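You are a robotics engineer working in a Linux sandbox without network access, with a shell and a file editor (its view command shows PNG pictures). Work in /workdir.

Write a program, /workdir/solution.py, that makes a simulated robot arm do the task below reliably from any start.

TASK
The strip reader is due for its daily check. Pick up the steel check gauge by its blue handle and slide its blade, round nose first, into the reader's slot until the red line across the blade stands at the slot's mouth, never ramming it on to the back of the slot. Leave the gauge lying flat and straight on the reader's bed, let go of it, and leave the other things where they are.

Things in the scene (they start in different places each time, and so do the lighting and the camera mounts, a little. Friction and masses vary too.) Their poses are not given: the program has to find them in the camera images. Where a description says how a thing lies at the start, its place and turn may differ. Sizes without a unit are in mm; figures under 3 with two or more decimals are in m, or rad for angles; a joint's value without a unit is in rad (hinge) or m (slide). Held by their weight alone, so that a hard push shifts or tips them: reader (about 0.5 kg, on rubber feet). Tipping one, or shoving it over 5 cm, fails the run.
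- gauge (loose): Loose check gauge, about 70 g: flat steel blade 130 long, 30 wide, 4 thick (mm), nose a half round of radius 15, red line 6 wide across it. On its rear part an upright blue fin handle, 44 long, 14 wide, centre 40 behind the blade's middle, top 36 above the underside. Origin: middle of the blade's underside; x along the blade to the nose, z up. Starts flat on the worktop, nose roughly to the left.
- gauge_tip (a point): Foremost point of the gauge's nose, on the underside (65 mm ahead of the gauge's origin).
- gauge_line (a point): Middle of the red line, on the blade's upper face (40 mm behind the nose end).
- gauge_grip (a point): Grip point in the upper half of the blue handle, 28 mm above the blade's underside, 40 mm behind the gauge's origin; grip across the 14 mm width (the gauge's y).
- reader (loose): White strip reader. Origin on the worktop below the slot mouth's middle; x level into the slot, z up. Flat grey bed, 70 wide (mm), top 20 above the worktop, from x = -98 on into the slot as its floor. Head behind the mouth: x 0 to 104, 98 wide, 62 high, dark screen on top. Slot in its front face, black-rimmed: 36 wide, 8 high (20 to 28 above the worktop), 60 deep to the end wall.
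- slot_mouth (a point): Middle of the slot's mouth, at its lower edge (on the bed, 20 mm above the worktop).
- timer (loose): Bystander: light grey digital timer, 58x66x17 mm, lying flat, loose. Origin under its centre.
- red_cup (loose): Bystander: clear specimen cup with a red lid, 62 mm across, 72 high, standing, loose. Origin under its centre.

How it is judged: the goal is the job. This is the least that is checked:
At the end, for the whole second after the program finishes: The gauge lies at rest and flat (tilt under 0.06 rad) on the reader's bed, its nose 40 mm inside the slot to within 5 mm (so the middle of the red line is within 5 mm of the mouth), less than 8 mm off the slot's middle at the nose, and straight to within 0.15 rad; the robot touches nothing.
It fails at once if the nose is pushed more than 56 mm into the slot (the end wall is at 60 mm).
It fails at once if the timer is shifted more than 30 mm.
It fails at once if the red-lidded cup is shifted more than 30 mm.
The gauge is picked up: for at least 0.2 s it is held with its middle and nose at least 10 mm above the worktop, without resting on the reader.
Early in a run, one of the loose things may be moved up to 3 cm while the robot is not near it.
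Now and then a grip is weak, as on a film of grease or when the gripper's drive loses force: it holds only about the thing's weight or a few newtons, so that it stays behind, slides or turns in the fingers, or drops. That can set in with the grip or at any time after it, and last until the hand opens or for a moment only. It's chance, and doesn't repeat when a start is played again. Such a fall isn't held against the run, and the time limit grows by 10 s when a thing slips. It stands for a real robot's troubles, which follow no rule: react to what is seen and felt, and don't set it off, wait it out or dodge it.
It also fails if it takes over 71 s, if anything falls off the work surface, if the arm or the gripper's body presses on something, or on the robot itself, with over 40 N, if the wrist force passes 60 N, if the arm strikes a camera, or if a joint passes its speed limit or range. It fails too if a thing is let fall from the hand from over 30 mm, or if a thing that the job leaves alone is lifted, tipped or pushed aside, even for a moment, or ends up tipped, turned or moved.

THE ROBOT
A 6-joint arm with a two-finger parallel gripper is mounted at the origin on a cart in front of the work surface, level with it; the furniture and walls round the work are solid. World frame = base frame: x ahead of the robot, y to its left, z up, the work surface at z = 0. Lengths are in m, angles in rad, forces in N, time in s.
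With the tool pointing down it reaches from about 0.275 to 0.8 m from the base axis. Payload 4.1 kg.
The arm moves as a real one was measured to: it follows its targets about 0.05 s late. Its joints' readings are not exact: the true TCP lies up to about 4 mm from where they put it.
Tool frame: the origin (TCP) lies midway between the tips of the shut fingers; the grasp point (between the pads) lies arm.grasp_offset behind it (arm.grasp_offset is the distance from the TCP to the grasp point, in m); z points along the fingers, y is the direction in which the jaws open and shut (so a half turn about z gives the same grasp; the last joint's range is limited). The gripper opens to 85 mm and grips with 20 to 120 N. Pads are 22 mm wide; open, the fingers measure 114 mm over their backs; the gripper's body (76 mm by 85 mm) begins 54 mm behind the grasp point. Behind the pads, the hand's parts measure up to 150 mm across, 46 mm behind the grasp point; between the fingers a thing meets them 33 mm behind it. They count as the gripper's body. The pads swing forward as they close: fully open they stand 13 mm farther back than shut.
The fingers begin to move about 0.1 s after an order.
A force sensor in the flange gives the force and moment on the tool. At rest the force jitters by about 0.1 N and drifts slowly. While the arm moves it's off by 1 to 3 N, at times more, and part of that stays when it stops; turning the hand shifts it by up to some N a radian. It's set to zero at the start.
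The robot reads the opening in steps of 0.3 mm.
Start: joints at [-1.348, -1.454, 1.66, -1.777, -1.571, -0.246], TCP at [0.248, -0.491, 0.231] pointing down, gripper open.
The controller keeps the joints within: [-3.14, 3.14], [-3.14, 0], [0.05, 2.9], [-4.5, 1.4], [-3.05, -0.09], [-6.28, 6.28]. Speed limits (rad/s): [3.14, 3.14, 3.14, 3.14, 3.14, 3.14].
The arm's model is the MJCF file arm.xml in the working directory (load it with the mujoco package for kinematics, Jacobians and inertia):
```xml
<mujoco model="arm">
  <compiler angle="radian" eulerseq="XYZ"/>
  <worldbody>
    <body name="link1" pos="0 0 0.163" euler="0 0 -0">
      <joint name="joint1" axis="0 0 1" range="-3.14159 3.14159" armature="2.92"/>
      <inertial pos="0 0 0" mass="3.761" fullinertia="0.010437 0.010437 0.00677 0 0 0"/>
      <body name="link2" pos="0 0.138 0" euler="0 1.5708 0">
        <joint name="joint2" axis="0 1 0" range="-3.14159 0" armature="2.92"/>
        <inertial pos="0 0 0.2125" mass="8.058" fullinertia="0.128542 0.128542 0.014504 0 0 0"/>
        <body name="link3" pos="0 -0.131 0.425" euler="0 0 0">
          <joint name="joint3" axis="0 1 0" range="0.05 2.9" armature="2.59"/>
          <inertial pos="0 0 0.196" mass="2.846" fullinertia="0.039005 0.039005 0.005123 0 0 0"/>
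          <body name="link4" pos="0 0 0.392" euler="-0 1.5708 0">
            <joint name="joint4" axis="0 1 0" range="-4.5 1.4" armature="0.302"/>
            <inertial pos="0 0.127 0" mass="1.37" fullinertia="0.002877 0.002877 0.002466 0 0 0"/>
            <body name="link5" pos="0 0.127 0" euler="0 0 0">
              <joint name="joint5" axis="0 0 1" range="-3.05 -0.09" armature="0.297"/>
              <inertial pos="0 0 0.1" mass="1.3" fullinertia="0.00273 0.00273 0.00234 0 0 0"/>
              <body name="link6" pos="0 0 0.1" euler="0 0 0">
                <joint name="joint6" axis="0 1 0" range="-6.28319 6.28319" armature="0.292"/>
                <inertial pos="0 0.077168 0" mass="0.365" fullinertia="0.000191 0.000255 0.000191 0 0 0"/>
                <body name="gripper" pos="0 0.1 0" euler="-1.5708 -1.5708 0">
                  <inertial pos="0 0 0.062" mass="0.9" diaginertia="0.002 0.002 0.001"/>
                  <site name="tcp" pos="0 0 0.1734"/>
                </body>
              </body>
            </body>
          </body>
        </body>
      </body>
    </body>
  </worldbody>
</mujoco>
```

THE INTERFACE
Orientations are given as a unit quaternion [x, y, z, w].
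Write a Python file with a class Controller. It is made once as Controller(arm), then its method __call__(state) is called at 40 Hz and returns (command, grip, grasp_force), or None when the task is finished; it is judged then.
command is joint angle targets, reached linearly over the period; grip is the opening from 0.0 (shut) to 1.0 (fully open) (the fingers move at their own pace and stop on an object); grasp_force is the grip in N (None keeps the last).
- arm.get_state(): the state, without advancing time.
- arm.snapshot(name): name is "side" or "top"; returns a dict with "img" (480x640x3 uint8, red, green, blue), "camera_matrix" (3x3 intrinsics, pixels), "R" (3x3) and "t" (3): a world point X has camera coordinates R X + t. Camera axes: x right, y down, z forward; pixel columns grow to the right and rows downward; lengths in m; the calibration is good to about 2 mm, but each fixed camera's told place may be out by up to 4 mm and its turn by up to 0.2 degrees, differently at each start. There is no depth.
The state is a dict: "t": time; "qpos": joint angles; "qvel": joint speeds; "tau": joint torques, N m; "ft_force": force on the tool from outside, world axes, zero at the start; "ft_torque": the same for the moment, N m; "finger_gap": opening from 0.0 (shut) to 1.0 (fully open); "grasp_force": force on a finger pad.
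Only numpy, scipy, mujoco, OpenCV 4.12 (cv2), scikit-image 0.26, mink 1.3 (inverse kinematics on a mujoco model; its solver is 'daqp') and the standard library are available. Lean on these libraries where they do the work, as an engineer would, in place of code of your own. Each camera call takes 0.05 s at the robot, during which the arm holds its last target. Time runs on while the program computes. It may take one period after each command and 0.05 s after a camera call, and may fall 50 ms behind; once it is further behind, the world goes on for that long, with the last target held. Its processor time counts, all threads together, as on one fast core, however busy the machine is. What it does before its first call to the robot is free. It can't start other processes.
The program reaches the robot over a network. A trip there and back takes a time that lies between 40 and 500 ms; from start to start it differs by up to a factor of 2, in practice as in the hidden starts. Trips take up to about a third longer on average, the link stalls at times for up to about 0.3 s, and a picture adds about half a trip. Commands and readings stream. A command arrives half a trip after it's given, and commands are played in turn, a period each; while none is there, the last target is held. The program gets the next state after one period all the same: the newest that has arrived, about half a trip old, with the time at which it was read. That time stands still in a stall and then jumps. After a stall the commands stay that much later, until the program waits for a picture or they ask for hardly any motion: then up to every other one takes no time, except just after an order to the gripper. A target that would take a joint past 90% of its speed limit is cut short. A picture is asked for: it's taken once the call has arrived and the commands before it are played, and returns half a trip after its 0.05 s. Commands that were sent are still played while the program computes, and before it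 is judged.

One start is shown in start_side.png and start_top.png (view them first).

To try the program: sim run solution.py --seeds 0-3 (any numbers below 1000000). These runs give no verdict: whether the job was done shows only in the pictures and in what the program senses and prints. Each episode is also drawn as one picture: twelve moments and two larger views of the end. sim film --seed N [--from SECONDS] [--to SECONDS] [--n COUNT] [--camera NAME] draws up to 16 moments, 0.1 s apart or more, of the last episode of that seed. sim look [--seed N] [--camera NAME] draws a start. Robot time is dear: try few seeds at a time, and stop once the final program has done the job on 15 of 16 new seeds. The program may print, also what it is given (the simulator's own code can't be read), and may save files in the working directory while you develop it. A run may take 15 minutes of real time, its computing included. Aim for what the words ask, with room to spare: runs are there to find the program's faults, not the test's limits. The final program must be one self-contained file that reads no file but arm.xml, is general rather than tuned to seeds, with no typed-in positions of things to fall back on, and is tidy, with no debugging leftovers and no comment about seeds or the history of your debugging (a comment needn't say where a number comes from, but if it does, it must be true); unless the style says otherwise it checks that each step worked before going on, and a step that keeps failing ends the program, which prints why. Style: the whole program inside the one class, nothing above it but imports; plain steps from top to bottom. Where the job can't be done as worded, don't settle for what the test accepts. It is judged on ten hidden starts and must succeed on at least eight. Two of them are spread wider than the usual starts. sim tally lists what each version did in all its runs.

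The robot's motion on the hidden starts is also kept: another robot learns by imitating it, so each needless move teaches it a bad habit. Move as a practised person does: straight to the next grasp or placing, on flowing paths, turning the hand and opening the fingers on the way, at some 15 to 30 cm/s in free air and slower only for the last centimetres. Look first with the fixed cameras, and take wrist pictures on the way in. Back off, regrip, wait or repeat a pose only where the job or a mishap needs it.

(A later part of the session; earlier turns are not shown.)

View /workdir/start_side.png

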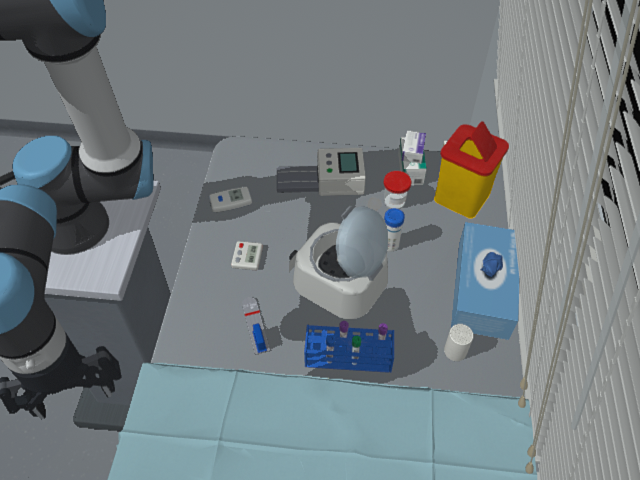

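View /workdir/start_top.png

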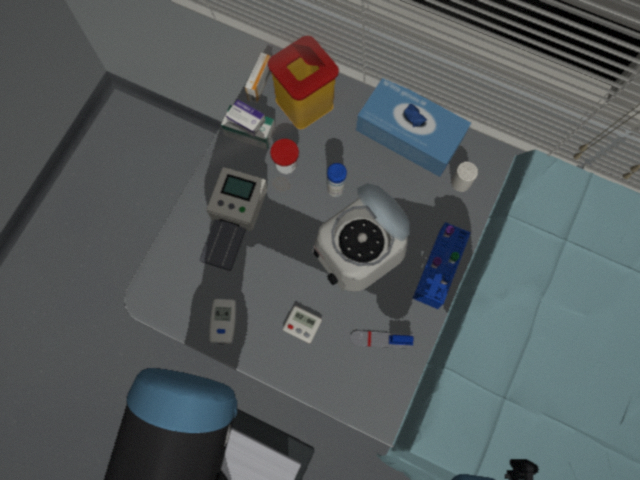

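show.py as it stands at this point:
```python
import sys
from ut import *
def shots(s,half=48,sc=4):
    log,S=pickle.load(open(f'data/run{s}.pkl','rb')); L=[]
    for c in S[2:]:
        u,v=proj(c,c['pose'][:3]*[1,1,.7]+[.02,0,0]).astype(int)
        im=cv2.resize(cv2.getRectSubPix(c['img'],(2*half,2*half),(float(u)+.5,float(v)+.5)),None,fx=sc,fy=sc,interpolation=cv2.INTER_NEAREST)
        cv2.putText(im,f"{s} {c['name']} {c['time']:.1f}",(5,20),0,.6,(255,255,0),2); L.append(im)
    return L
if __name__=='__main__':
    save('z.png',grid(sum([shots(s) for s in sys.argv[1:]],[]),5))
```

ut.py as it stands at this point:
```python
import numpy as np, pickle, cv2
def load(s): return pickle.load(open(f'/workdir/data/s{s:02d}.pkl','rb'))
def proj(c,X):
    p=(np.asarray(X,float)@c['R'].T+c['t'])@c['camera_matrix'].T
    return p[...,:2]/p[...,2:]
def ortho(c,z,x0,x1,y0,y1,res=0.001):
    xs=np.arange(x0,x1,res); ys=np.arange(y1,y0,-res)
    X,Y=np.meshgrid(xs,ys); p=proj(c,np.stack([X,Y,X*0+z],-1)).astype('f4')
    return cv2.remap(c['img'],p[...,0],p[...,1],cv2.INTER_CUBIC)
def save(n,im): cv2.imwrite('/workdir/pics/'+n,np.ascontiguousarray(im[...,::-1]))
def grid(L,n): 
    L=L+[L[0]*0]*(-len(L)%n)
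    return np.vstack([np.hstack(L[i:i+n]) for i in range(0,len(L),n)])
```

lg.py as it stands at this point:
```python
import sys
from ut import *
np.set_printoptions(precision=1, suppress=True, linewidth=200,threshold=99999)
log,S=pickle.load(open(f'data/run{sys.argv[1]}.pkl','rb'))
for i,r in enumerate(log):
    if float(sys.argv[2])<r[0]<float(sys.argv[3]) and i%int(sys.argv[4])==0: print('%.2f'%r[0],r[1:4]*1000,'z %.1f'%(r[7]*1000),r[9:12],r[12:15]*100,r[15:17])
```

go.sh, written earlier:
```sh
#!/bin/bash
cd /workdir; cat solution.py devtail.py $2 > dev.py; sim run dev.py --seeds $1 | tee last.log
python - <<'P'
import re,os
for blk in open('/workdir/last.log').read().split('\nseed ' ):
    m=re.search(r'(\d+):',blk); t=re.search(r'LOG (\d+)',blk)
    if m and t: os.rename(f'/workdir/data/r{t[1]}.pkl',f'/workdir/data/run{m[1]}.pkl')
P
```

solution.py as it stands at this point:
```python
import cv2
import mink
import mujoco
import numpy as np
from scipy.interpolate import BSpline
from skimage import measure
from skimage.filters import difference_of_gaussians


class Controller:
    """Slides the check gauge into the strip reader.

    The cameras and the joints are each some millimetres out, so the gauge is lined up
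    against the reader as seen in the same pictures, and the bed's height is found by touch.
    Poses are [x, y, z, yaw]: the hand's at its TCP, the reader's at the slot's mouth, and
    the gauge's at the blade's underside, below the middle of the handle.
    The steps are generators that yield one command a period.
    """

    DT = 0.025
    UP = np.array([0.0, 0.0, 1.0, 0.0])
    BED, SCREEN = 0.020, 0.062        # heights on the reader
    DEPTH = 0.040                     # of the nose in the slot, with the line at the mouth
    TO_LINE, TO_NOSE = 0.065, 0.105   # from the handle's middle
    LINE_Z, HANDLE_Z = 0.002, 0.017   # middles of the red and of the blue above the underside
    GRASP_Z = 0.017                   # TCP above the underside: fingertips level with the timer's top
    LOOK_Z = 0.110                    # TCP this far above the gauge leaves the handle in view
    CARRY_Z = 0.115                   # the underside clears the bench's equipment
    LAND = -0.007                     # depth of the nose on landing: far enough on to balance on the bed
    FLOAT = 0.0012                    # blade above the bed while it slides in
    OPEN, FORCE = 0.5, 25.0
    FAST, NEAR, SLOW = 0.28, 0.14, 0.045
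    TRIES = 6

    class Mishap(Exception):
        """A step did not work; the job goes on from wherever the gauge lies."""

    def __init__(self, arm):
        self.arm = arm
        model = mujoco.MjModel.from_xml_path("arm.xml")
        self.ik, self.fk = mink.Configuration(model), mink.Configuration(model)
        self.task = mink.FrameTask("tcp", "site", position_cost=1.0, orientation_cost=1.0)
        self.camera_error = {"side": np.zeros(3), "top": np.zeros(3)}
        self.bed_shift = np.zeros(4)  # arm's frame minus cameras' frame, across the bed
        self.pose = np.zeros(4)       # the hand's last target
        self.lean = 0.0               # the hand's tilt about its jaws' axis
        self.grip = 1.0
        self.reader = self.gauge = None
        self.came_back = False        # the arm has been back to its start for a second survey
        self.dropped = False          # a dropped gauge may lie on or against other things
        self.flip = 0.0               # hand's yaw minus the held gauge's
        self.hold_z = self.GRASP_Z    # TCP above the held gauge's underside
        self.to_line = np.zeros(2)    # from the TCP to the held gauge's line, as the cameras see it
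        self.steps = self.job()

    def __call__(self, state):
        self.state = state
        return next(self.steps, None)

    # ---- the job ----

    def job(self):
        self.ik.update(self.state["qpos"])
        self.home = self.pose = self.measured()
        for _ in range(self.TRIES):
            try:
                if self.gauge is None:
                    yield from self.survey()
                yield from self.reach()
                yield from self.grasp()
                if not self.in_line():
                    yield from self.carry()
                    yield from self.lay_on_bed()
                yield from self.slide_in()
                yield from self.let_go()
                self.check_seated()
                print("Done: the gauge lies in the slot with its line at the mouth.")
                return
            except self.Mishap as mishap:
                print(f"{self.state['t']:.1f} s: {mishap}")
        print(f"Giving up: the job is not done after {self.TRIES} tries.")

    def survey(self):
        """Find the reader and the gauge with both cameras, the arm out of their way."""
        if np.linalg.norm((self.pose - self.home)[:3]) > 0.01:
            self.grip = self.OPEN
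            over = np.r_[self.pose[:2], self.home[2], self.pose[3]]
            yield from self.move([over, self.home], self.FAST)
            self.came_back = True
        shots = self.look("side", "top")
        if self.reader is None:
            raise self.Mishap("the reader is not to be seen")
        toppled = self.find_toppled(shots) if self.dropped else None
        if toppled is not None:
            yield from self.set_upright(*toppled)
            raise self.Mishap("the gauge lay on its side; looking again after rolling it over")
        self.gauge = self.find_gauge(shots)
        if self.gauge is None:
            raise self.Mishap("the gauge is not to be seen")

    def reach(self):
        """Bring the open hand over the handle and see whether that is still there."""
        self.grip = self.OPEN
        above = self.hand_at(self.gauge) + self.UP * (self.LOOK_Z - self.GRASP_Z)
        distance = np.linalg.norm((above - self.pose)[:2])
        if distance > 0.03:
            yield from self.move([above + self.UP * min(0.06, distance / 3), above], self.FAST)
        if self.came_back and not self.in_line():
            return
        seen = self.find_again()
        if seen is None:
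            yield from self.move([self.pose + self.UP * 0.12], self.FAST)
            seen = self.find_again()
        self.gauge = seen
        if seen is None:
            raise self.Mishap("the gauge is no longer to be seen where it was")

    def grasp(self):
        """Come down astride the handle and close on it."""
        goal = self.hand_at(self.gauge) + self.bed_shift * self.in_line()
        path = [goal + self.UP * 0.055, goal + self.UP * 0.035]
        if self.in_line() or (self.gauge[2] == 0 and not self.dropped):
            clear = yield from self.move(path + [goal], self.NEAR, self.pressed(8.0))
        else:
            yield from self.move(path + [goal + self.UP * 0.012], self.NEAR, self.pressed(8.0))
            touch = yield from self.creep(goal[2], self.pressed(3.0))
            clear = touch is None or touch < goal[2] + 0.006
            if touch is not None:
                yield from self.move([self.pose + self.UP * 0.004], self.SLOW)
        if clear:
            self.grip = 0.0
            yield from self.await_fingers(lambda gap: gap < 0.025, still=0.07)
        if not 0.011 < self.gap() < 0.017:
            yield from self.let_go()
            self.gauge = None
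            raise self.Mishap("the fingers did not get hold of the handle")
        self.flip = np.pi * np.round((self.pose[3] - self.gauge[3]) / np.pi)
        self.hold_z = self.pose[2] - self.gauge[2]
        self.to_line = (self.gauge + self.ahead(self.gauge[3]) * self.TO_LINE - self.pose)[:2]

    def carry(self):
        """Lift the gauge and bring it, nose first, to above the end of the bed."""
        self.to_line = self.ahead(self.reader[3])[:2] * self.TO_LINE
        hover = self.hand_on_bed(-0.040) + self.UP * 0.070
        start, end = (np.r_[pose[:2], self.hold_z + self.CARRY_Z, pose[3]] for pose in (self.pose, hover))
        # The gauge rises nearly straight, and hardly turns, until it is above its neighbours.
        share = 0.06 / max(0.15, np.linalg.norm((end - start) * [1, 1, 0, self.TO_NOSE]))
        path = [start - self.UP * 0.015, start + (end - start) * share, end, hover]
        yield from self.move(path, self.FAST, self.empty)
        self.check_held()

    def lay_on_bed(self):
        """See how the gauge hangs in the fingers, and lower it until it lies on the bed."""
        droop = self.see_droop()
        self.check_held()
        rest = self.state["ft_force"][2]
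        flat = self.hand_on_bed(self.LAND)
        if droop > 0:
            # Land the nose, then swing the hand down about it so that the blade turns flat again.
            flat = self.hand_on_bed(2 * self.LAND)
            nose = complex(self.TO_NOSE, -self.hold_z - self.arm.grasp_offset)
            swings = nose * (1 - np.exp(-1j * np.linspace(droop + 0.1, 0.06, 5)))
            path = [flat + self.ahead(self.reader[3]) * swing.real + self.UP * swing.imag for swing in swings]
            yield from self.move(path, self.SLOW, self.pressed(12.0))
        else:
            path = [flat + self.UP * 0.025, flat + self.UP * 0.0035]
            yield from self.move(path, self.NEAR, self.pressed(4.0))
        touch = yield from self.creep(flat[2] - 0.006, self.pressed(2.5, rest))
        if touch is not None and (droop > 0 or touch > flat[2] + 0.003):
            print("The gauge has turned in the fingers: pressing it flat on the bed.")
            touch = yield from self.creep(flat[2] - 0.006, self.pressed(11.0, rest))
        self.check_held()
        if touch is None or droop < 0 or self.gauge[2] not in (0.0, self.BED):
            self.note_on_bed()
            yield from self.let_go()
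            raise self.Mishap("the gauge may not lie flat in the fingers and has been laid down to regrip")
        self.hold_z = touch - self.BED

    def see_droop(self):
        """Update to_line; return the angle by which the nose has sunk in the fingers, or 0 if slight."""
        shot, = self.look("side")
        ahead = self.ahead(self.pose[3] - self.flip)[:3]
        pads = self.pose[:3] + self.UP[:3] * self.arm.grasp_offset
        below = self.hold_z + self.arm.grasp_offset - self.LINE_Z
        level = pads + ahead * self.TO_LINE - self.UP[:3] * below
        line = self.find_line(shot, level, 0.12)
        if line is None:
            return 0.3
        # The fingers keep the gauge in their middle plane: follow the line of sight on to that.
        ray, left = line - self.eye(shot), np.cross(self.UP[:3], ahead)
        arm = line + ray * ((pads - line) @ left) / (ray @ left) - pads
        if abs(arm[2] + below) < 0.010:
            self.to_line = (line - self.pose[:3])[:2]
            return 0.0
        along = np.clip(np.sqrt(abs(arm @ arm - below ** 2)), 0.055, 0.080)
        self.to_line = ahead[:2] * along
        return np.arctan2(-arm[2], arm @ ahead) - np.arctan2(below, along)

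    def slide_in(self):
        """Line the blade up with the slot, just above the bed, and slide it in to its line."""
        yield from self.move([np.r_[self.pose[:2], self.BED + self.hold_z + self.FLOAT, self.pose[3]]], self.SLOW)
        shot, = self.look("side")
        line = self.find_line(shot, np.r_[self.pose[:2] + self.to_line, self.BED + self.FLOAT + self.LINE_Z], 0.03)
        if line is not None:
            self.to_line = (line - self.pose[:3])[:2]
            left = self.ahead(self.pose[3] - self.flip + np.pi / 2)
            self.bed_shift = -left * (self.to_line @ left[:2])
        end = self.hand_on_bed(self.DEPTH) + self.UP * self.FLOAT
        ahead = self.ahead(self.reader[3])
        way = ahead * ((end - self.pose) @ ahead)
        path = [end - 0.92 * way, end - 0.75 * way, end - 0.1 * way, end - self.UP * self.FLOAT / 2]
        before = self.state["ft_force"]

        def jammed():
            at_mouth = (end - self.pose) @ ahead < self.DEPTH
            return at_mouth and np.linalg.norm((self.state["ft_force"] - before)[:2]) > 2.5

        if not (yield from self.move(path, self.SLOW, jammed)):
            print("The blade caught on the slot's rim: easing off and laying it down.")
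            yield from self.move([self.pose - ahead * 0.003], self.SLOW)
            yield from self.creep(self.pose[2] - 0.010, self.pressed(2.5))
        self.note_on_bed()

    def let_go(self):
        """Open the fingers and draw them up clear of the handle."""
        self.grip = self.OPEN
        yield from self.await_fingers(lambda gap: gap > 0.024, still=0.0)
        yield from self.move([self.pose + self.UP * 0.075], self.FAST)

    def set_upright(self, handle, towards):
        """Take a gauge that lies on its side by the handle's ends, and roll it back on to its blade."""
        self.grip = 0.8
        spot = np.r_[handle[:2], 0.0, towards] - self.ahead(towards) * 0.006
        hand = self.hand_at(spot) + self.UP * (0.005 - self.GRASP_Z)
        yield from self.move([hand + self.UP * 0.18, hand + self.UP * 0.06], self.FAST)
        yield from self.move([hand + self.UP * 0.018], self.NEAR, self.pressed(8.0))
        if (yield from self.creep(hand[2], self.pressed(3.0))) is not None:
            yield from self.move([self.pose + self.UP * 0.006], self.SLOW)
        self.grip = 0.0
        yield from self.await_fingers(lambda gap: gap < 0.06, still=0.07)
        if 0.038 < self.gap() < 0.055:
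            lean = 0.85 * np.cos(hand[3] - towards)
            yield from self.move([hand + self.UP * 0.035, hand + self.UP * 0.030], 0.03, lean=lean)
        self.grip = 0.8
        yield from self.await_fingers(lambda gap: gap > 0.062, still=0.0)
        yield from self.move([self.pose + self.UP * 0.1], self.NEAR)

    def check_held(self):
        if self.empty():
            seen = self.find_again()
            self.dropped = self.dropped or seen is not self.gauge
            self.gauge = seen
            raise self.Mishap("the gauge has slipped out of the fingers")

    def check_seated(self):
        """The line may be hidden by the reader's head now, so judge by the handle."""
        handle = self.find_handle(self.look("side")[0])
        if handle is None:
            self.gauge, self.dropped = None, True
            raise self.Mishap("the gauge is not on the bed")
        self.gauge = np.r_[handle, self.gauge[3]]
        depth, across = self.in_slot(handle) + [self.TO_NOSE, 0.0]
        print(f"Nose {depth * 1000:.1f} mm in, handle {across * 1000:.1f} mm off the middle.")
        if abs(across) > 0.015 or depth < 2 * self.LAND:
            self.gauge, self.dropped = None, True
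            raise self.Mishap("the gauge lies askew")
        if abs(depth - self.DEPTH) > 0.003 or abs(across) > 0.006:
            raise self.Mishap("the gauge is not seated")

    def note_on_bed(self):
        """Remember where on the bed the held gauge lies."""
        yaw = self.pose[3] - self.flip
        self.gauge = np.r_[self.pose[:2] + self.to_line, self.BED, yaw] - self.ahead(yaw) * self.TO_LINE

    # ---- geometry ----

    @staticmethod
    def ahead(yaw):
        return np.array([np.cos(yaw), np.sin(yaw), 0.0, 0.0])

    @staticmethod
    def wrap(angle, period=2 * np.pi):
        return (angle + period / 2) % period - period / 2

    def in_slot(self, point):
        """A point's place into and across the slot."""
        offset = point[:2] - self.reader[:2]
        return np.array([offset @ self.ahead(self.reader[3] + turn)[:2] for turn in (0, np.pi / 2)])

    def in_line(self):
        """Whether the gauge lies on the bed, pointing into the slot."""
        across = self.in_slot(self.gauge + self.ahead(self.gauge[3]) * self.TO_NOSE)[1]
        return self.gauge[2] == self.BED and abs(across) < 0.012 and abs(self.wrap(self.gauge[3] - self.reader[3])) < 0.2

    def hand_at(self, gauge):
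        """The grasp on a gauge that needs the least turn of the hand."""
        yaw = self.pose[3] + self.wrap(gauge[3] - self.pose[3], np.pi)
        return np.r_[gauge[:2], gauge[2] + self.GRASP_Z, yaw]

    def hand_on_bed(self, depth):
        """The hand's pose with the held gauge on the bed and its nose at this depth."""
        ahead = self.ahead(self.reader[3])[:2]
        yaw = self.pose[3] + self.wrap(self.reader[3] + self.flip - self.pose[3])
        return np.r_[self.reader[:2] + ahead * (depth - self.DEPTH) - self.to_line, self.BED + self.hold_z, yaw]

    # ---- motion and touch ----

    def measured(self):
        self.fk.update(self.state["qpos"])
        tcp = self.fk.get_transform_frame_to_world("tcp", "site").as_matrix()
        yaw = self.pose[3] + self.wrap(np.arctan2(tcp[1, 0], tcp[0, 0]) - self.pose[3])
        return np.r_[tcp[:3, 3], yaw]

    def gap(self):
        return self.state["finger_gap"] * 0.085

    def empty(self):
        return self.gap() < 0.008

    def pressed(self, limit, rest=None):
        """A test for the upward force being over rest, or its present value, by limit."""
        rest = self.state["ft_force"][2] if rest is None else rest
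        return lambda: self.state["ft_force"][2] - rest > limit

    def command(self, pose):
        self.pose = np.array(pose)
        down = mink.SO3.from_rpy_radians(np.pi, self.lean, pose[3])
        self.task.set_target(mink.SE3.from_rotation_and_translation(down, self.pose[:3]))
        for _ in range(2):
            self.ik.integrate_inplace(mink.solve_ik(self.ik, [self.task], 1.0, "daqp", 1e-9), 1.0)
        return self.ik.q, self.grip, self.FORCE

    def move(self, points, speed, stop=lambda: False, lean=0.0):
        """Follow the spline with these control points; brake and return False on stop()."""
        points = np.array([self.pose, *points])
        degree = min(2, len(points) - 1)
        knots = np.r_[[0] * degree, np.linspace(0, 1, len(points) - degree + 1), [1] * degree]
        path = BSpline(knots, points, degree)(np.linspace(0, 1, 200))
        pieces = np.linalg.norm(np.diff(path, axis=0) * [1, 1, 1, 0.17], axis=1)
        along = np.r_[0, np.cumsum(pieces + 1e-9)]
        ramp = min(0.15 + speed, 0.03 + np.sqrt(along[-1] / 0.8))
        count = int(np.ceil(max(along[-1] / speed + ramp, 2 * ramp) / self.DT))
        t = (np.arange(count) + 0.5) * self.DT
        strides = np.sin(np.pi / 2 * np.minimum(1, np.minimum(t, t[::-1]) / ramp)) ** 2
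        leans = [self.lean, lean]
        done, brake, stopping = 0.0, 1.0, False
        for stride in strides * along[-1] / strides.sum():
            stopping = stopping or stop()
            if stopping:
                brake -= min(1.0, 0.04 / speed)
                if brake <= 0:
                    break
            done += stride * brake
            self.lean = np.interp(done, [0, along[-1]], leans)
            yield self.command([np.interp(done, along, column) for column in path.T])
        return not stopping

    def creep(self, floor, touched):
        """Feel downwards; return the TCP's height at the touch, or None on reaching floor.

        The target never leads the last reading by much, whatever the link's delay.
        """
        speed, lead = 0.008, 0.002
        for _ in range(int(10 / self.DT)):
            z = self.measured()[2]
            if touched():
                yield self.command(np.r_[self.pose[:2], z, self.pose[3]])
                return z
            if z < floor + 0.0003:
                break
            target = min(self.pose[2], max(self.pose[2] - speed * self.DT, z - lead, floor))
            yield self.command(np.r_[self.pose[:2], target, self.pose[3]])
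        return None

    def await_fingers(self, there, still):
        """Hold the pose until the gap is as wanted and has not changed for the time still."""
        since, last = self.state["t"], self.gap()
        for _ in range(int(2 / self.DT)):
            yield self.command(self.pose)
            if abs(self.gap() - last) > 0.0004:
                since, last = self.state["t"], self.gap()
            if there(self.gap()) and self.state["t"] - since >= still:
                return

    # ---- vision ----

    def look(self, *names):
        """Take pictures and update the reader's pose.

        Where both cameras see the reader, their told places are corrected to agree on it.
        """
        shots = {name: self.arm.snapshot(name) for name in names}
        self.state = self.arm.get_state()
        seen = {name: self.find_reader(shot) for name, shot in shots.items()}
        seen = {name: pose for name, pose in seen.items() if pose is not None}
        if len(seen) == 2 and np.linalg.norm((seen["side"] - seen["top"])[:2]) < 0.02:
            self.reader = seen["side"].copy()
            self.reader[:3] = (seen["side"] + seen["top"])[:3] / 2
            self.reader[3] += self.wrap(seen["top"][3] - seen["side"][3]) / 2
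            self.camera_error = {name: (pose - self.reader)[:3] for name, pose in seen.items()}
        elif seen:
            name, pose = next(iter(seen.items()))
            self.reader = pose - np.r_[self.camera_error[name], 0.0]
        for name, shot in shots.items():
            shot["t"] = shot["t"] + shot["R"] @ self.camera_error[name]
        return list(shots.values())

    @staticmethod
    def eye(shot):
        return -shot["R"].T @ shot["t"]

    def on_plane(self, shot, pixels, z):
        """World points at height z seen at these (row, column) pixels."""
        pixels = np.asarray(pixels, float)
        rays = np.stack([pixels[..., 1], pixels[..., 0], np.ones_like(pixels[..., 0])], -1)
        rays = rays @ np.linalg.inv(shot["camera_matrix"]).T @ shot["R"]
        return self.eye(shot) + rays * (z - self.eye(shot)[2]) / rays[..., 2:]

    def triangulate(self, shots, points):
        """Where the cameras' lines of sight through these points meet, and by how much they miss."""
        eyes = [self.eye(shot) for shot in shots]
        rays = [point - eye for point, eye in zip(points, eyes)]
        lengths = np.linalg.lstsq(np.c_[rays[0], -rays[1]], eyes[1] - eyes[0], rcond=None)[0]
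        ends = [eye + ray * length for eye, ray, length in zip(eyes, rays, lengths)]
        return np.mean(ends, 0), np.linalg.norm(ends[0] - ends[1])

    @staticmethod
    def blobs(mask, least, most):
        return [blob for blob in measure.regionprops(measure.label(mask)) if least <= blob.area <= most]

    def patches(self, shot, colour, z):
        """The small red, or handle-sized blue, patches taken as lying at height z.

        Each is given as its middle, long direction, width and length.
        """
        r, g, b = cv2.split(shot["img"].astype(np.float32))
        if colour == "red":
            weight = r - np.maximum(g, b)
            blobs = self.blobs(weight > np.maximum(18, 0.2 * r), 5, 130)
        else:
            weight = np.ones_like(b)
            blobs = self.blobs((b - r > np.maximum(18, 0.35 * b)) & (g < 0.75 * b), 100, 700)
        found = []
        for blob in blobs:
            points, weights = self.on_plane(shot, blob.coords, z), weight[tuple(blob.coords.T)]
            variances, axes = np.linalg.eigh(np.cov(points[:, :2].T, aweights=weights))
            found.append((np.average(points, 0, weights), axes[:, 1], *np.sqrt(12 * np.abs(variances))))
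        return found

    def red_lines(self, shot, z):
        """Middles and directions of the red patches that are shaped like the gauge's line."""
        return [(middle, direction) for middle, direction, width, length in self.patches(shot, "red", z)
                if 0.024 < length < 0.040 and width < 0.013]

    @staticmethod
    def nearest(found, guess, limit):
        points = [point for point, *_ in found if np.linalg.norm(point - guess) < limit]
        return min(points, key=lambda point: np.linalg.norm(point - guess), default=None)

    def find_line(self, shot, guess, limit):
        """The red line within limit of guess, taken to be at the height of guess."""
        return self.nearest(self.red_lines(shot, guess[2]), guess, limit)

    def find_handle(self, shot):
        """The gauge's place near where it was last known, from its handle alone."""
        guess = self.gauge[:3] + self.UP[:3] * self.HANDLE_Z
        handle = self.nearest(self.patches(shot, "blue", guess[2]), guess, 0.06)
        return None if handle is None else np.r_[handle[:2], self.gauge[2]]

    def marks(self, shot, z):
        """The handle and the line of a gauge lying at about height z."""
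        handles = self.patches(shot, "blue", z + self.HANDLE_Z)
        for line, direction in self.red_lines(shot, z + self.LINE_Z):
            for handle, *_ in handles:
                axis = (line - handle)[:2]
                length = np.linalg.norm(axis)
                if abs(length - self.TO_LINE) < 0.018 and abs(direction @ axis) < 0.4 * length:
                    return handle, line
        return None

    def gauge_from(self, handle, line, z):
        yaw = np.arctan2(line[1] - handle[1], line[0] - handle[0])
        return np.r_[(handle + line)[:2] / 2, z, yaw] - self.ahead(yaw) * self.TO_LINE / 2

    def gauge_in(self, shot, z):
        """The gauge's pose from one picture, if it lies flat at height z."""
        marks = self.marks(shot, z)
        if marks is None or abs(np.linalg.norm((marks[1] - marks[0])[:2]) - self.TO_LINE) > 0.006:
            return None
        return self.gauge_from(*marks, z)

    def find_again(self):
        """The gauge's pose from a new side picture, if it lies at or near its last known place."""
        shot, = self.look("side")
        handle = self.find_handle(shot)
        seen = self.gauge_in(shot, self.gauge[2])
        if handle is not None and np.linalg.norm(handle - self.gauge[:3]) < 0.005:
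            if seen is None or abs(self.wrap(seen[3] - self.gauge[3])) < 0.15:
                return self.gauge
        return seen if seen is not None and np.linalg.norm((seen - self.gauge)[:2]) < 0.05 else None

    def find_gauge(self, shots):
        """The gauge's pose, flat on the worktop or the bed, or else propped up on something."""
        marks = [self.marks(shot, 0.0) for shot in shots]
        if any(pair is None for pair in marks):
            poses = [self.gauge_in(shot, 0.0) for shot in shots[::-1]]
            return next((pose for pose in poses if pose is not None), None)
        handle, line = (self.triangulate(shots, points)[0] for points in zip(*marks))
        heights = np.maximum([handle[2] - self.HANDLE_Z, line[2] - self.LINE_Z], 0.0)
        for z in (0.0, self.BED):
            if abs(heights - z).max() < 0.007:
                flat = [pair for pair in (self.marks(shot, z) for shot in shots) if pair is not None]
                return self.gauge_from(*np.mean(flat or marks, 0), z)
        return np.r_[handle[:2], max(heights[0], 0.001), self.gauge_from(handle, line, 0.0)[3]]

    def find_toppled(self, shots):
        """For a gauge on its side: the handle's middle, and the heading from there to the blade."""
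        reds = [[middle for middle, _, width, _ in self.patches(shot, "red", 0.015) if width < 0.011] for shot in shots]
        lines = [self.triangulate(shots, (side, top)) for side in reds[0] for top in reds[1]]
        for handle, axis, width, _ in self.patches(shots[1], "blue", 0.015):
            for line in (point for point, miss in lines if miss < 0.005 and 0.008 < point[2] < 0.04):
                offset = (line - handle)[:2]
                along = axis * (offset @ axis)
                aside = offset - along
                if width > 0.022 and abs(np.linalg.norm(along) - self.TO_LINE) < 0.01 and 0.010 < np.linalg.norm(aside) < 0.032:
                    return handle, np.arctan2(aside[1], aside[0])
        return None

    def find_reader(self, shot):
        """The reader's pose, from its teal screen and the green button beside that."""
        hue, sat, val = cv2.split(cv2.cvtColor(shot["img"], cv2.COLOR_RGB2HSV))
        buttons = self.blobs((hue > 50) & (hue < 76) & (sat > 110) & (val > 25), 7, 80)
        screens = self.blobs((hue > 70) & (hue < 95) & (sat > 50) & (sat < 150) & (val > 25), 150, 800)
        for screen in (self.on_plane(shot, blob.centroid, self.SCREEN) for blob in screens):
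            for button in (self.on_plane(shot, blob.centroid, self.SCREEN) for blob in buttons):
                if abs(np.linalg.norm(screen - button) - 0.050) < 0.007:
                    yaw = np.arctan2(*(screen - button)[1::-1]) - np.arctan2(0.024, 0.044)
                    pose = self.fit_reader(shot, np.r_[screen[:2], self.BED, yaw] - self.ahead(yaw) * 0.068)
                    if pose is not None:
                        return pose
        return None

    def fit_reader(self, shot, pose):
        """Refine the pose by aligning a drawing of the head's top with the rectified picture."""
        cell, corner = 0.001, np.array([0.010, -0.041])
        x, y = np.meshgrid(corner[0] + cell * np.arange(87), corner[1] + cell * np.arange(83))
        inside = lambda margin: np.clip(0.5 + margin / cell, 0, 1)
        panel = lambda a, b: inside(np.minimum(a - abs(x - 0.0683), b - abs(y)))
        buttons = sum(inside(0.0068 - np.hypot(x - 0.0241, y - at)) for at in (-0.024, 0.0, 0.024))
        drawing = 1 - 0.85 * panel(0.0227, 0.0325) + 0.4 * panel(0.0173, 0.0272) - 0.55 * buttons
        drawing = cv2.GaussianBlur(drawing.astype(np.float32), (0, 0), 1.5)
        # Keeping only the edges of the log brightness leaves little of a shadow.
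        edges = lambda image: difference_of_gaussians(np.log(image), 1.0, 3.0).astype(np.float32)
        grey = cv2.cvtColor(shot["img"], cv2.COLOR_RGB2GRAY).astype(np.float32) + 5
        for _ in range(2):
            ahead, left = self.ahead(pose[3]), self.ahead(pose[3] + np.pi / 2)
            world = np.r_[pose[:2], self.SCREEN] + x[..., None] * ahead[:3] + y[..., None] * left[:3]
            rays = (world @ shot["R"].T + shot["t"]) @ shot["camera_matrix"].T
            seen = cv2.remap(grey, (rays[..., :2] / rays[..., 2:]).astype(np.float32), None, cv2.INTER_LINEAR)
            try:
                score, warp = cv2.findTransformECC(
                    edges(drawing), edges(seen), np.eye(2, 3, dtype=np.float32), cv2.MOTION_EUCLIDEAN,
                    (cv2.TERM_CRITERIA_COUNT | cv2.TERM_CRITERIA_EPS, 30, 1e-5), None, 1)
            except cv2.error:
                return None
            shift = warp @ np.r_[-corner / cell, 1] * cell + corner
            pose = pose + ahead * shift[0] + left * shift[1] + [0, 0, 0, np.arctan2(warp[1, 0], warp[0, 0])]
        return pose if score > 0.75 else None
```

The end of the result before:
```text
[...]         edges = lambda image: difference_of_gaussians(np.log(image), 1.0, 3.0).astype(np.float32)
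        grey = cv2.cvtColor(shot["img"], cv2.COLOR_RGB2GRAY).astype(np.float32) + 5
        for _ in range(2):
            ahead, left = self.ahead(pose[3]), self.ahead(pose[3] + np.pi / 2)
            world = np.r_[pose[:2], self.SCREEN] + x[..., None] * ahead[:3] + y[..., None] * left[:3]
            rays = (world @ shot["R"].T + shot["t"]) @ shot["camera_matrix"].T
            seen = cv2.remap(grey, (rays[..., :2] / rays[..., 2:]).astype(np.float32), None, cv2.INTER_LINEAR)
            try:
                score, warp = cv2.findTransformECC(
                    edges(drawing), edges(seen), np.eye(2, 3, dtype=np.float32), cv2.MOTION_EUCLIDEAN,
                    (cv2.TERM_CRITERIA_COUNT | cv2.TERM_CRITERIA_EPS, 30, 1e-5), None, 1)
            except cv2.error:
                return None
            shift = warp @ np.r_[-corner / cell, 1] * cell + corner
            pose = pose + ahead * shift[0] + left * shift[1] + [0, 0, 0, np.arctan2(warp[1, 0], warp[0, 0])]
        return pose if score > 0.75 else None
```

```bash
cd /workdir; sim run solution.py --seeds 100-107 | grep -v printed: | sed "s,(forces.*limit): ,,"
```

```text
seed 100: ran (13.17 s, 0.15 s of it while the program computed)
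  peaks {'wrist_N': 18.33, 'joint_speed': 0.39}
    Nose 40.1 mm in, handle 0.3 mm off the middle.
    Done: the gauge lies in the slot with its line at the mouth.
seed 101: ran (13.01 s, 0.12 s of it while the program computed)
  peaks {'wrist_N': 18.15, 'joint_speed': 0.29}
    Nose 39.9 mm in, handle 0.4 mm off the middle.
    Done: the gauge lies in the slot with its line at the mouth.
seed 102: ran (13.12 s, 0.16 s of it while the program computed)
  peaks {'wrist_N': 21.7, 'joint_speed': 0.43}
    Nose 40.4 mm in, handle 1.5 mm off the middle.
    Done: the gauge lies in the slot with its line at the mouth.
seed 103: ran (16.19 s, 0.13 s of it while the program computed)
  peaks {'wrist_N': 24.15, 'joint_speed': 0.26}
    9.7 s: the gauge may not lie flat in the fingers and has been laid down to regrip
    Nose 38.0 mm in, handle 0.6 mm off the middle.
    Done: the gauge lies in the slot with its line at the mouth.
seed 104: ran (13.12 s, 0.17 s of it while the program computed)
  peaks {'wrist_N': 12.91, 'joint_speed': 0.51}
    Nose 40.2 mm in, handle 0.7 mm off the middle.
    Done: the gauge lies in the slot with its line at the mouth.
seed 105: ran (12.42 s, 0.07 s of it while the program computed)
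  peaks {'wrist_N': 15.81, 'joint_speed': 0.27}
    Nose 39.8 mm in, handle -0.1 mm off the middle.
    Done: the gauge lies in the slot with its line at the mouth.
seed 106: ran (13.33 s, 0.09 s of it while the program computed)
  peaks {'wrist_N': 14.57, 'joint_speed': 0.42}
    Nose 39.9 mm in, handle 1.6 mm off the middle.
    Done: the gauge lies in the slot with its line at the mouth.
seed 107: ran (13.05 s, 0.12 s of it while the program computed)
  peaks {'wrist_N': 20.88, 'joint_speed': 0.45}
    Nose 40.0 mm in, handle 0.7 mm off the middle.
    Done: the gauge lies in the slot with its line at the mouth.
seed 100 drawn, picture: /workdir/pics/film_62_100.png
seed 101 drawn, picture: /workdir/pics/film_62_101.png
seed 102 drawn, picture: /workdir/pics/film_62_102.png
seed 103 drawn, picture: /workdir/pics/film_62_103.png
seed 104 drawn, picture: /workdir/pics/film_62_104.png
seed 105 drawn, picture: /workdir/pics/film_62_105.png
seed 106 drawn, picture: /workdir/pics/film_62_106.png
seed 107 drawn, picture: /workdir/pics/film_62_107.png
8 run
```

```bash
cd /workdir; ./go.sh 103; python show.py 103
```

View /workdir/pics/film_62_103.png

```text
seed 103: ran (20.86 s, 0.1 s of it while the program computed)
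  peaks {'wrist_N': 24.14, 'joint_speed': 0.26}
     0.5 survey [ 426.1 -208.2    0.  -768.9] reader [551.  108.1  20.  380.8]
     6.9 line [ 4.6 13.9  0. ] reader [566.8 129.3  20.  383.3]
     7.9 creep 0.78s from 40.5 37.3
    9.7 s: the gauge may not lie flat in the fingers and has been laid down to regrip
     10.0 MOVED [ 2.6 13.2  0.  -4.7]
     12.0 line [-3.2  7.6  0. ] reader [567.  129.4  20.  384. ]
    The blade caught on the slot's rim: easing off and laying it down.
     12.5 creep 0.38s from 38.2 37.2
    Nose -1.4 mm in, handle 10.9 mm off the middle.
    14.3 s: the gauge is not seated
     16.5 line [-0.   2.8  0. ] reader [567.3 129.7  20.  378.5]
    Nose 39.5 mm in, handle 0.6 mm off the middle.
    Done: the gauge lies in the slot with its line at the mouth.
    LOG 1799217404426 gripF [23.4 28.8]
1 run
```

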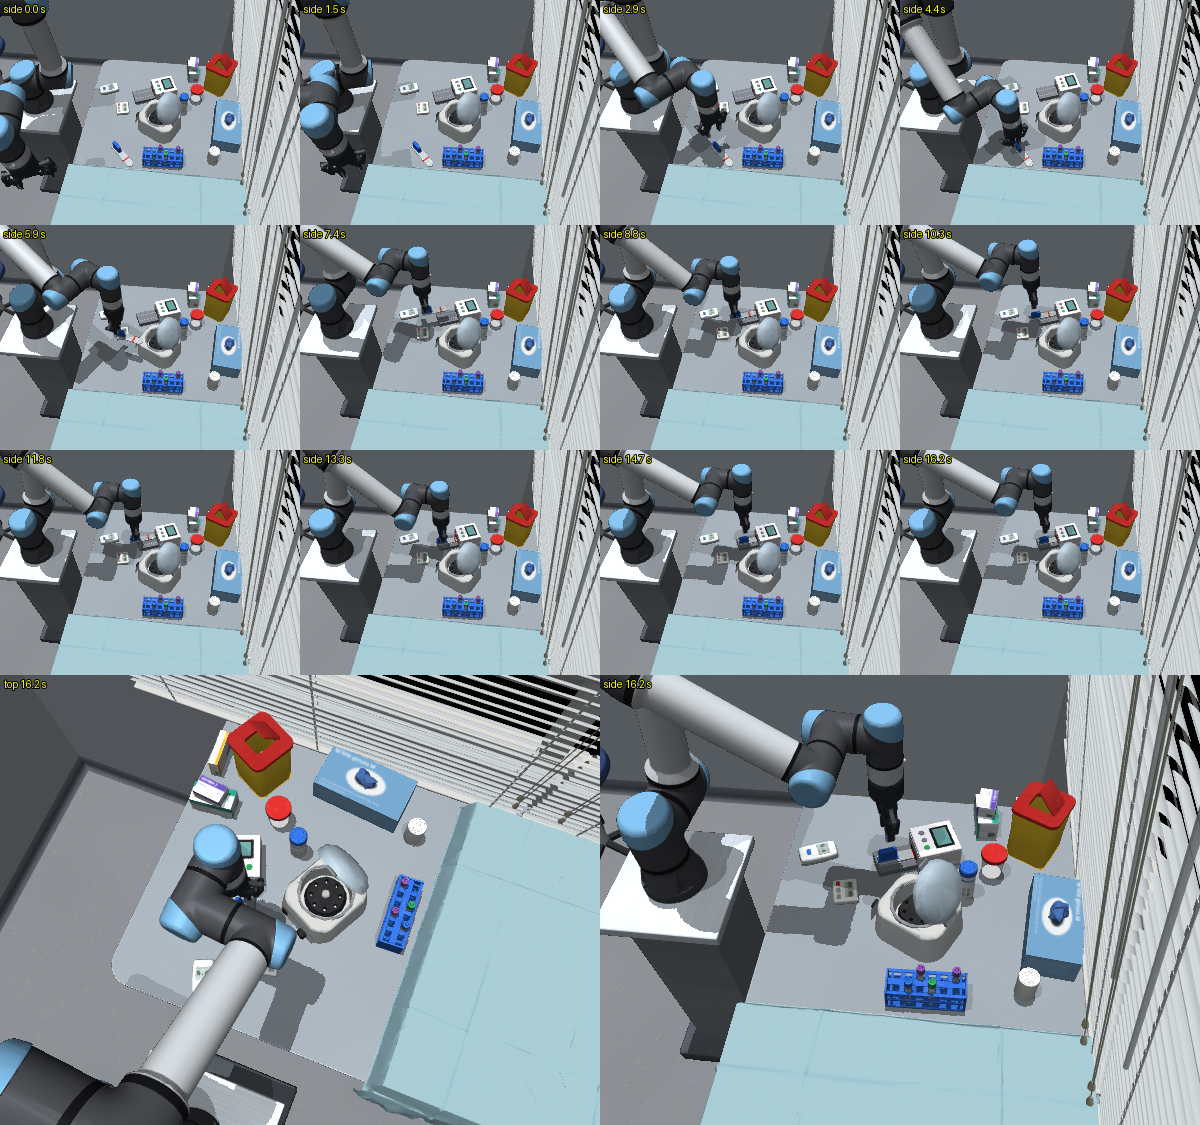

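```bash
cd /workdir; python - <<'E'
from ut import *
from solution import Controller
np.set_printoptions(precision=1, suppress=True, linewidth=200)
C=Controller(None)
log,S=pickle.load(open('data/run103.pkl','rb'))
for c in S:
    r=C.find_reader(c); g=C.gauge_in(c,0); print(c['name'],c['time'],r*1000,None if g is None else g*1000,c['pose']*1000)
E
python lg.py 103 3.3 4.6 3;python lg.py 103 11.3 13 3
```

View /workdir/pics/z.png

```text
side 0.5333 [551.  108.1  20.  383.9] [ 426.4 -209.8    0.  -769.2] [  248.5  -490.6   231.3 -1102. ]
top 0.5333 [551.  108.1  20.  377.7] [ 425.7 -206.5    0.  -768.7] [  248.5  -490.6   231.3 -1102. ]
side 2.9417 [551.  108.2  20.  383.9] [ 426.5 -210.1    0.  -749. ] [ 426.1 -208.2  110.  -768.9]
side 6.9417 [566.8 129.3  20.  383.3] [407.6 143.5   0.  452.4] [416.5  53.9 107.  383.9]
side 10.0333 [566.8 129.4  20.  382.3] [462.6 117.9   0.  375.1] [460.8  86.6 112.3 383.3]
side 11.9583 [567.  129.4  20.  384. ] [458.2 123.6   0.  413. ] [465.5 100.7  38.2 378.7]
side 14.2833 [567.3 129.7  20.  378.5] [461.7 117.8   0.  385.5] [469.   90.1 112.2 381.7]
side 14.5833 [567.3 129.7  20.  378.4] [461.7 117.8   0.  385.7] [469.   90.1 112.2 381.7]
side 16.5417 [567.3 129.7  20.  378.5] None [467.5  92.8  38.2 381.7]
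side 19.475 [567.3 129.7  20.  378.4] None [510.1  95.1 112.6 378.5]
3.33 [ 426.1 -208.2   72. ] z 104.9 [-0.3  0.3  0.6] [ 1.3 -0.5 -0.2] [42.4  0. ]
3.42 [ 426.1 -208.2   61.8] z 94.8 [-0.   0.6  0.8] [ 2.4  0.7 -0.9] [42.4  0. ]
3.48 [ 426.1 -208.2   51.6] z 86.8 [0.4 0.2 0.2] [ 3.5 -2.8  0.3] [42.4  0. ]
3.56 [ 426.1 -208.2   41.4] z 75.8 [-0.4  0.8  0.7] [ 3.8  3.  -0. ] [42.4  0. ]
3.62 [ 426.1 -208.2   31.3] z 67.5 [0.6 0.3 0.9] [ 1.3 -2.1  0.8] [42.4  0. ]
3.72 [ 426.1 -208.2   22.9] z 55.0 [ 0.5  0.4 -1.2] [ 1.6 -0.9 -0.4] [42.4  0. ]
3.77 [ 426.1 -208.2   18.2] z 48.2 [ 0.2  0.  -0.6] [ 1.9  0.  -0.1] [42.4  0. ]
3.85 [ 426.1 -208.2   17. ] z 36.9 [ 0.5 -0.1  0.3] [ 1.9 -1.3  0.3] [42.4  0. ]
3.93 [ 426.1 -208.2   17. ] z 26.3 [ 0.3 -0.1 -0.1] [ 0.8 -1.7  0.7] [42.4  0. ]
4.00 [ 426.1 -208.2   17. ] z 20.3 [-0.1  0.2 -1.2] [ 1.6  0.3 -1. ] [42.4  0. ]
4.09 [ 426.1 -208.2   17. ] z 17.0 [-0.5  0.4 -0.6] [ 2.7  2.2 -1.8] [42.4  0. ]
4.16 [ 426.1 -208.2   17. ] z 16.8 [-0.1  0.4 -0.1] [ 1.7 -0.5 -1.1] [42.4  0. ]
4.24 [ 426.1 -208.2   17. ] z 16.9 [-0.2  0.5 -0.3] [ 2.4 -0.7 -1.8] [37.8  0. ]
4.29 [ 426.1 -208.2   17. ] z 17.0 [-0.2  0.3 -0.2] [ 1.3  0.4 -1.2] [30.7  0. ]
4.38 [ 426.1 -208.2   17. ] z 17.0 [-0.3  0.4  0.4] [-2.6  5.4 -2.1] [17.   0.1]
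4.47 [ 426.1 -208.2   17. ] z 17.1 [-0.1  0.5  1.4] [ 0.6 -3.5 -0.3] [13.4 29.1]
4.54 [ 426.1 -208.2   17.5] z 17.1 [-0.1  0.5  1.3] [-1.1 -2.5 -1.3] [13.4 29.1]
11.36 [465.5 100.7  37. ] z 37.0 [-1.4  1.4  0.5] [ 7.7  6.4 -0.3] [18.1  0.7]
11.44 [465.5 100.7  37. ] z 37.1 [-6.1 -2.1  5.4] [-99.6 120.4 -15.1] [14.  23.4]
11.52 [465.5 100.7  37.6] z 37.1 [-6.9 -1.7  6.2] [-85.8 136.3  -5.9] [14.  23.3]
11.59 [465.5 100.7  38.2] z 37.1 [-6.7 -1.5  6. ] [-84.6 135.7  -5.5] [14.  23.3]
12.01 [465.7 100.3  38.2] z 38.1 [-2.9  0.1 -0.4] [-35.6  48.2  -7.9] [13.7 23.4]
12.08 [466.8  98.6  38.2] z 38.1 [-3.   0.1 -0.3] [-34.4  48.3  -8. ] [13.7 23.4]
12.16 [468.5  95.9  38.2] z 38.1 [-2.9  0.1 -0.2] [-34.1  48.7  -8.6] [13.7 23.4]
12.22 [470.4  93.1  38.2] z 38.1 [-3.6  0.6 -0. ] [-28.4  64.9  -4.7] [13.7 23.4]
12.29 [471.7  91.3  38.2] z 38.0 [-4.9  1.7 -0.1] [ 3.5 98.  11.2] [13.4 24.1]
12.38 [471.   90.9  38.2] z 38.0 [-3.7  1.8  0.1] [-7.3 79.8  7.3] [13.4 24.4]
12.46 [469.2  90.2  38.2] z 38.1 [-1.6  2.  -0.3] [-8.9 34.6  2.4] [13.4 24.7]
12.53 [469.   90.1  38. ] z 38.1 [-0.1  1.1 -0.9] [-2.8 -2.4  1. ] [13.4 24.7]
12.61 [469.   90.1  37.4] z 38.2 [-0.7  2.  -0.7] [ 9.1 -1.1  0.2] [13.4 24.7]
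12.69 [469.   90.1  36.8] z 38.1 [-1.4  1.9 -0.8] [ 6.2 11.8  2. ] [13.4 24.7]
12.76 [469.   90.1  36.2] z 38.1 [-1.1  1.7 -0.9] [7.1 8.  2.4] [13.4 24.7]
12.83 [469.   90.1  35.7] z 37.6 [-0.9  1.8 -0.3] [7.1 2.5 2. ] [13.4 24.8]
12.90 [469.   90.1  37.2] z 37.1 [-2.8  1.6  4.8] [ 6.8 28.7  0.9] [13.4 25.4]
12.98 [469.   90.1  37.2] z 36.9 [-4.6  1.8 14.4] [ 3.  81.1  3.6] [13.4 26.6]
```

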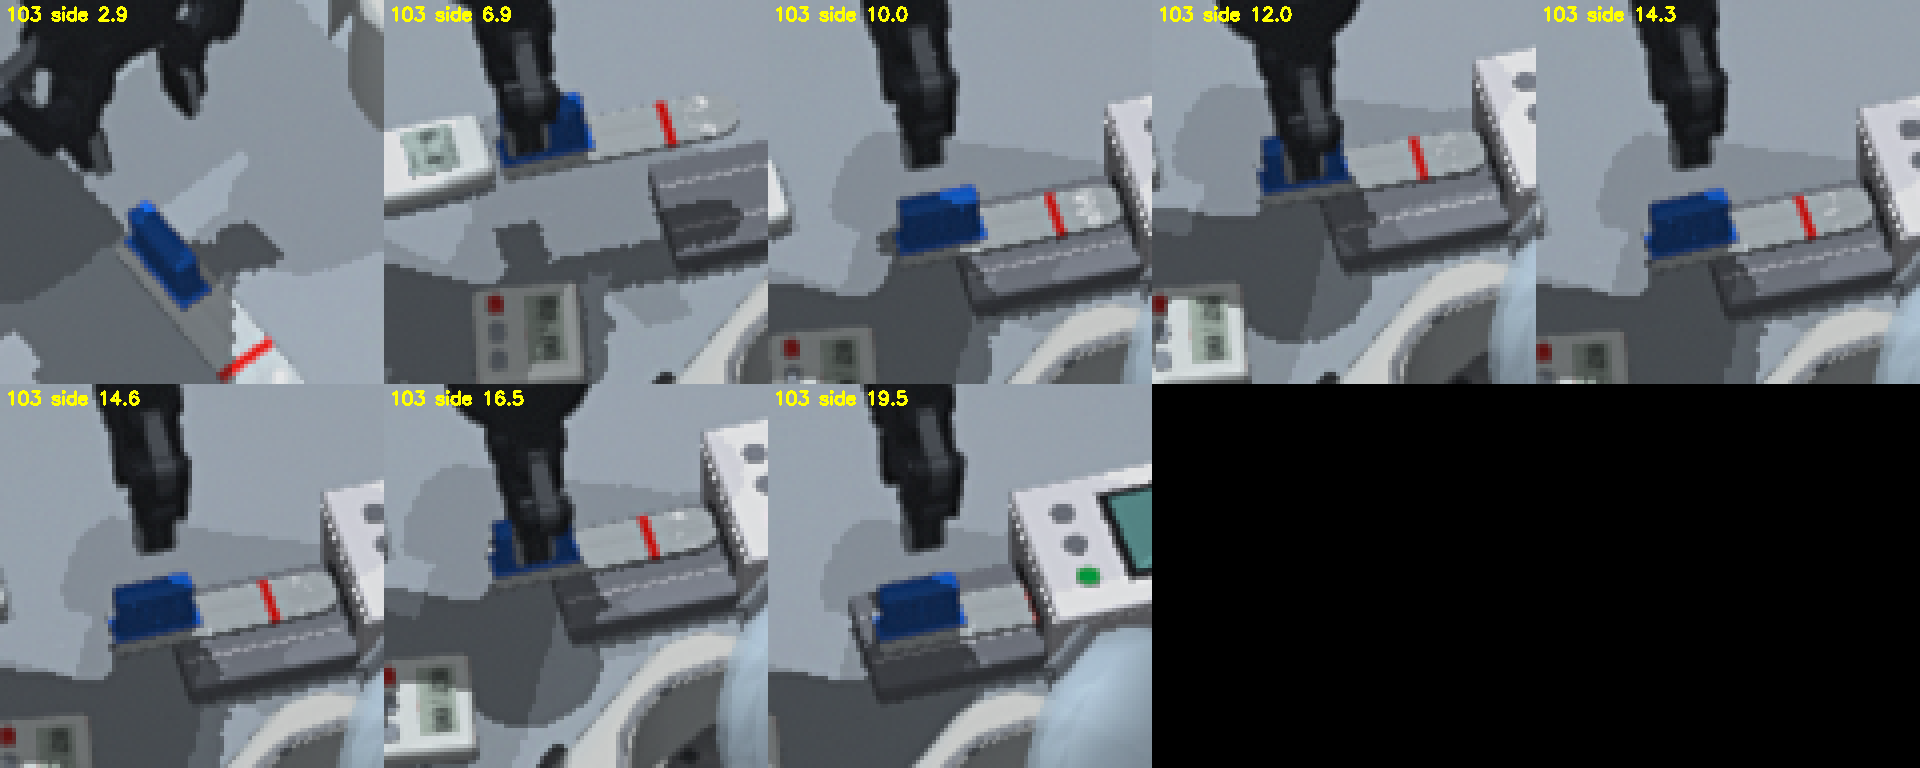

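```bash
cd /workdir; python - <<'E'
s=open('solution.py').read()
def rep(a,b):
    global s
    assert s.count(a)==1,a
    s=s.replace(a,b)
rep("OPEN, FORCE = 0.5, 25.0","OPEN, FORCE = 0.62, 25.0")
rep("if touch is None or droop < 0 or self.gauge[2] not in (0.0, self.BED):","if touch is None or self.propped():")
rep("        if abs(arm[2] + below) < 0.010:\n","        sag = -below - arm[2]\n        # Its weight only turns the nose down: a line that looks high is off to the side, unless picked up tilted.\n        if sag < 0.010 and (sag > -0.010 or not self.propped()):\n")
rep("        return np.arctan2(-arm[2], arm @ ahead) - np.arctan2(below, along)","        return max(0.0, np.arctan2(-arm[2], arm @ ahead) - np.arctan2(below, along))")
rep('''        way = ahead * ((end - self.pose) @ ahead)
        path = [end - 0.92 * way, end - 0.75 * way,''','''        left_to_go = (end - self.pose) @ ahead
        if np.linalg.norm((end - self.pose - ahead * left_to_go)[:2]) > 0.008:
            left_to_go = max(left_to_go, self.DEPTH - self.LAND)  # move across clear of the mouth
        way = ahead * left_to_go
        path = [end - 0.98 * way, end - 0.8 * way,''')
rep('''    def hand_at(self, gauge):''','''    def propped(self):
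        """Whether the gauge was last seen resting on neither the worktop nor the bed."""
        return self.gauge[2] not in (0.0, self.BED)

    def hand_at(self, gauge):''')
open('solution.py','w').write(s)
E
awk 'length>120{print FILENAME": "FNR": "length}' solution.py; ./go.sh 103
```

```text
solution.py: 298: 121
solution.py: 534: 128
seed 103: ran (13.09 s, 0.07 s of it while the program computed)
  peaks {'wrist_N': 18.63, 'joint_speed': 0.26}
     0.5 survey [ 426.1 -208.2    0.  -768.9] reader [551.  108.1  20.  380.8]
     6.9 line [ 4.7 13.6 -0. ] reader [566.8 129.3  20.  383.4]
     7.8 creep 0.73s from 40.5 37.4
     9.0 line [0.2 0.2 0. ] reader [566.8 129.3  20.  383.3]
    Nose 38.9 mm in, handle 0.7 mm off the middle.
    Done: the gauge lies in the slot with its line at the mouth.
    LOG 1799217521555 gripF [ 9.7 27.9]
1 run
```

```bash
cd /workdir; python - <<'E'
s=open('solution.py').read()
def rep(a,b):
    global s
    assert s.count(a)==1,a
    s=s.replace(a,b)
rep("        return self.gauge[2] == self.BED and abs(across) < 0.012 and abs(self.wrap(self.gauge[3] - self.reader[3])) < 0.2","        turn = self.wrap(self.gauge[3] - self.reader[3])\n        return self.gauge[2] == self.BED and abs(across) < 0.012 and abs(turn) < 0.2")
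rep("                if width > 0.022 and abs(np.linalg.norm(along) - self.TO_LINE) < 0.01 and 0.010 < np.linalg.norm(aside) < 0.032:","                spaced = abs(np.linalg.norm(along) - self.TO_LINE) < 0.01 and 0.010 < np.linalg.norm(aside) < 0.032\n                if spaced and width > 0.022:")
open('solution.py','w').write(s)
E
sim run solution.py --seeds 200-207 | grep -v printed: | sed "s,(forces.*limit): ,,"
```

```text
seed 200: ran (13.04 s, 0.1 s of it while the program computed)
  peaks {'wrist_N': 16.08, 'joint_speed': 0.37}
    Nose 39.7 mm in, handle 0.1 mm off the middle.
    Done: the gauge lies in the slot with its line at the mouth.
seed 201: ran (13.42 s, 0.19 s of it while the program computed)
  peaks {'wrist_N': 15.45, 'joint_speed': 0.45}
    Nose 39.9 mm in, handle -0.5 mm off the middle.
    Done: the gauge lies in the slot with its line at the mouth.
seed 202: ran (15.7 s, 0.08 s of it while the program computed)
  peaks {'wrist_N': 24.9, 'joint_speed': 0.48}
    5.9 s: the gauge has slipped out of the fingers
    Nose 39.6 mm in, handle 1.0 mm off the middle.
    Done: the gauge lies in the slot with its line at the mouth.
seed 203: ran (13.92 s, 0.18 s of it while the program computed)
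  peaks {'wrist_N': 22.11, 'joint_speed': 0.48}
    Nose 40.5 mm in, handle 1.2 mm off the middle.
    Done: the gauge lies in the slot with its line at the mouth.
seed 204: ran (13.88 s, 0.09 s of it while the program computed)
  peaks {'wrist_N': 18.92, 'joint_speed': 0.39}
    Nose 40.0 mm in, handle 2.0 mm off the middle.
    Done: the gauge lies in the slot with its line at the mouth.
seed 205: ran (12.83 s, 0.19 s of it while the program computed)
  peaks {'wrist_N': 20.76, 'joint_speed': 0.29}
    Nose 39.7 mm in, handle 1.0 mm off the middle.
    Done: the gauge lies in the slot with its line at the mouth.
seed 206: ran (12.34 s, 0.1 s of it while the program computed)
  peaks {'wrist_N': 15.86, 'joint_speed': 0.43}
    Nose 40.1 mm in, handle 0.6 mm off the middle.
    Done: the gauge lies in the slot with its line at the mouth.
seed 207: ran (13.96 s, 0.07 s of it while the program computed)
  peaks {'wrist_N': 17.7, 'joint_speed': 0.44}
    Nose 40.0 mm in, handle 0.6 mm off the middle.
    Done: the gauge lies in the slot with its line at the mouth.
seed 200 drawn, picture: /workdir/pics/film_72_200.png
seed 201 drawn, picture: /workdir/pics/film_72_201.png
seed 202 drawn, picture: /workdir/pics/film_72_202.png
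seed 203 drawn, picture: /workdir/pics/film_72_203.png
seed 204 drawn, picture: /workdir/pics/film_72_204.png
seed 205 drawn, picture: /workdir/pics/film_72_205.png
seed 206 drawn, picture: /workdir/pics/film_72_206.png
seed 207 drawn, picture: /workdir/pics/film_72_207.png
8 run
```

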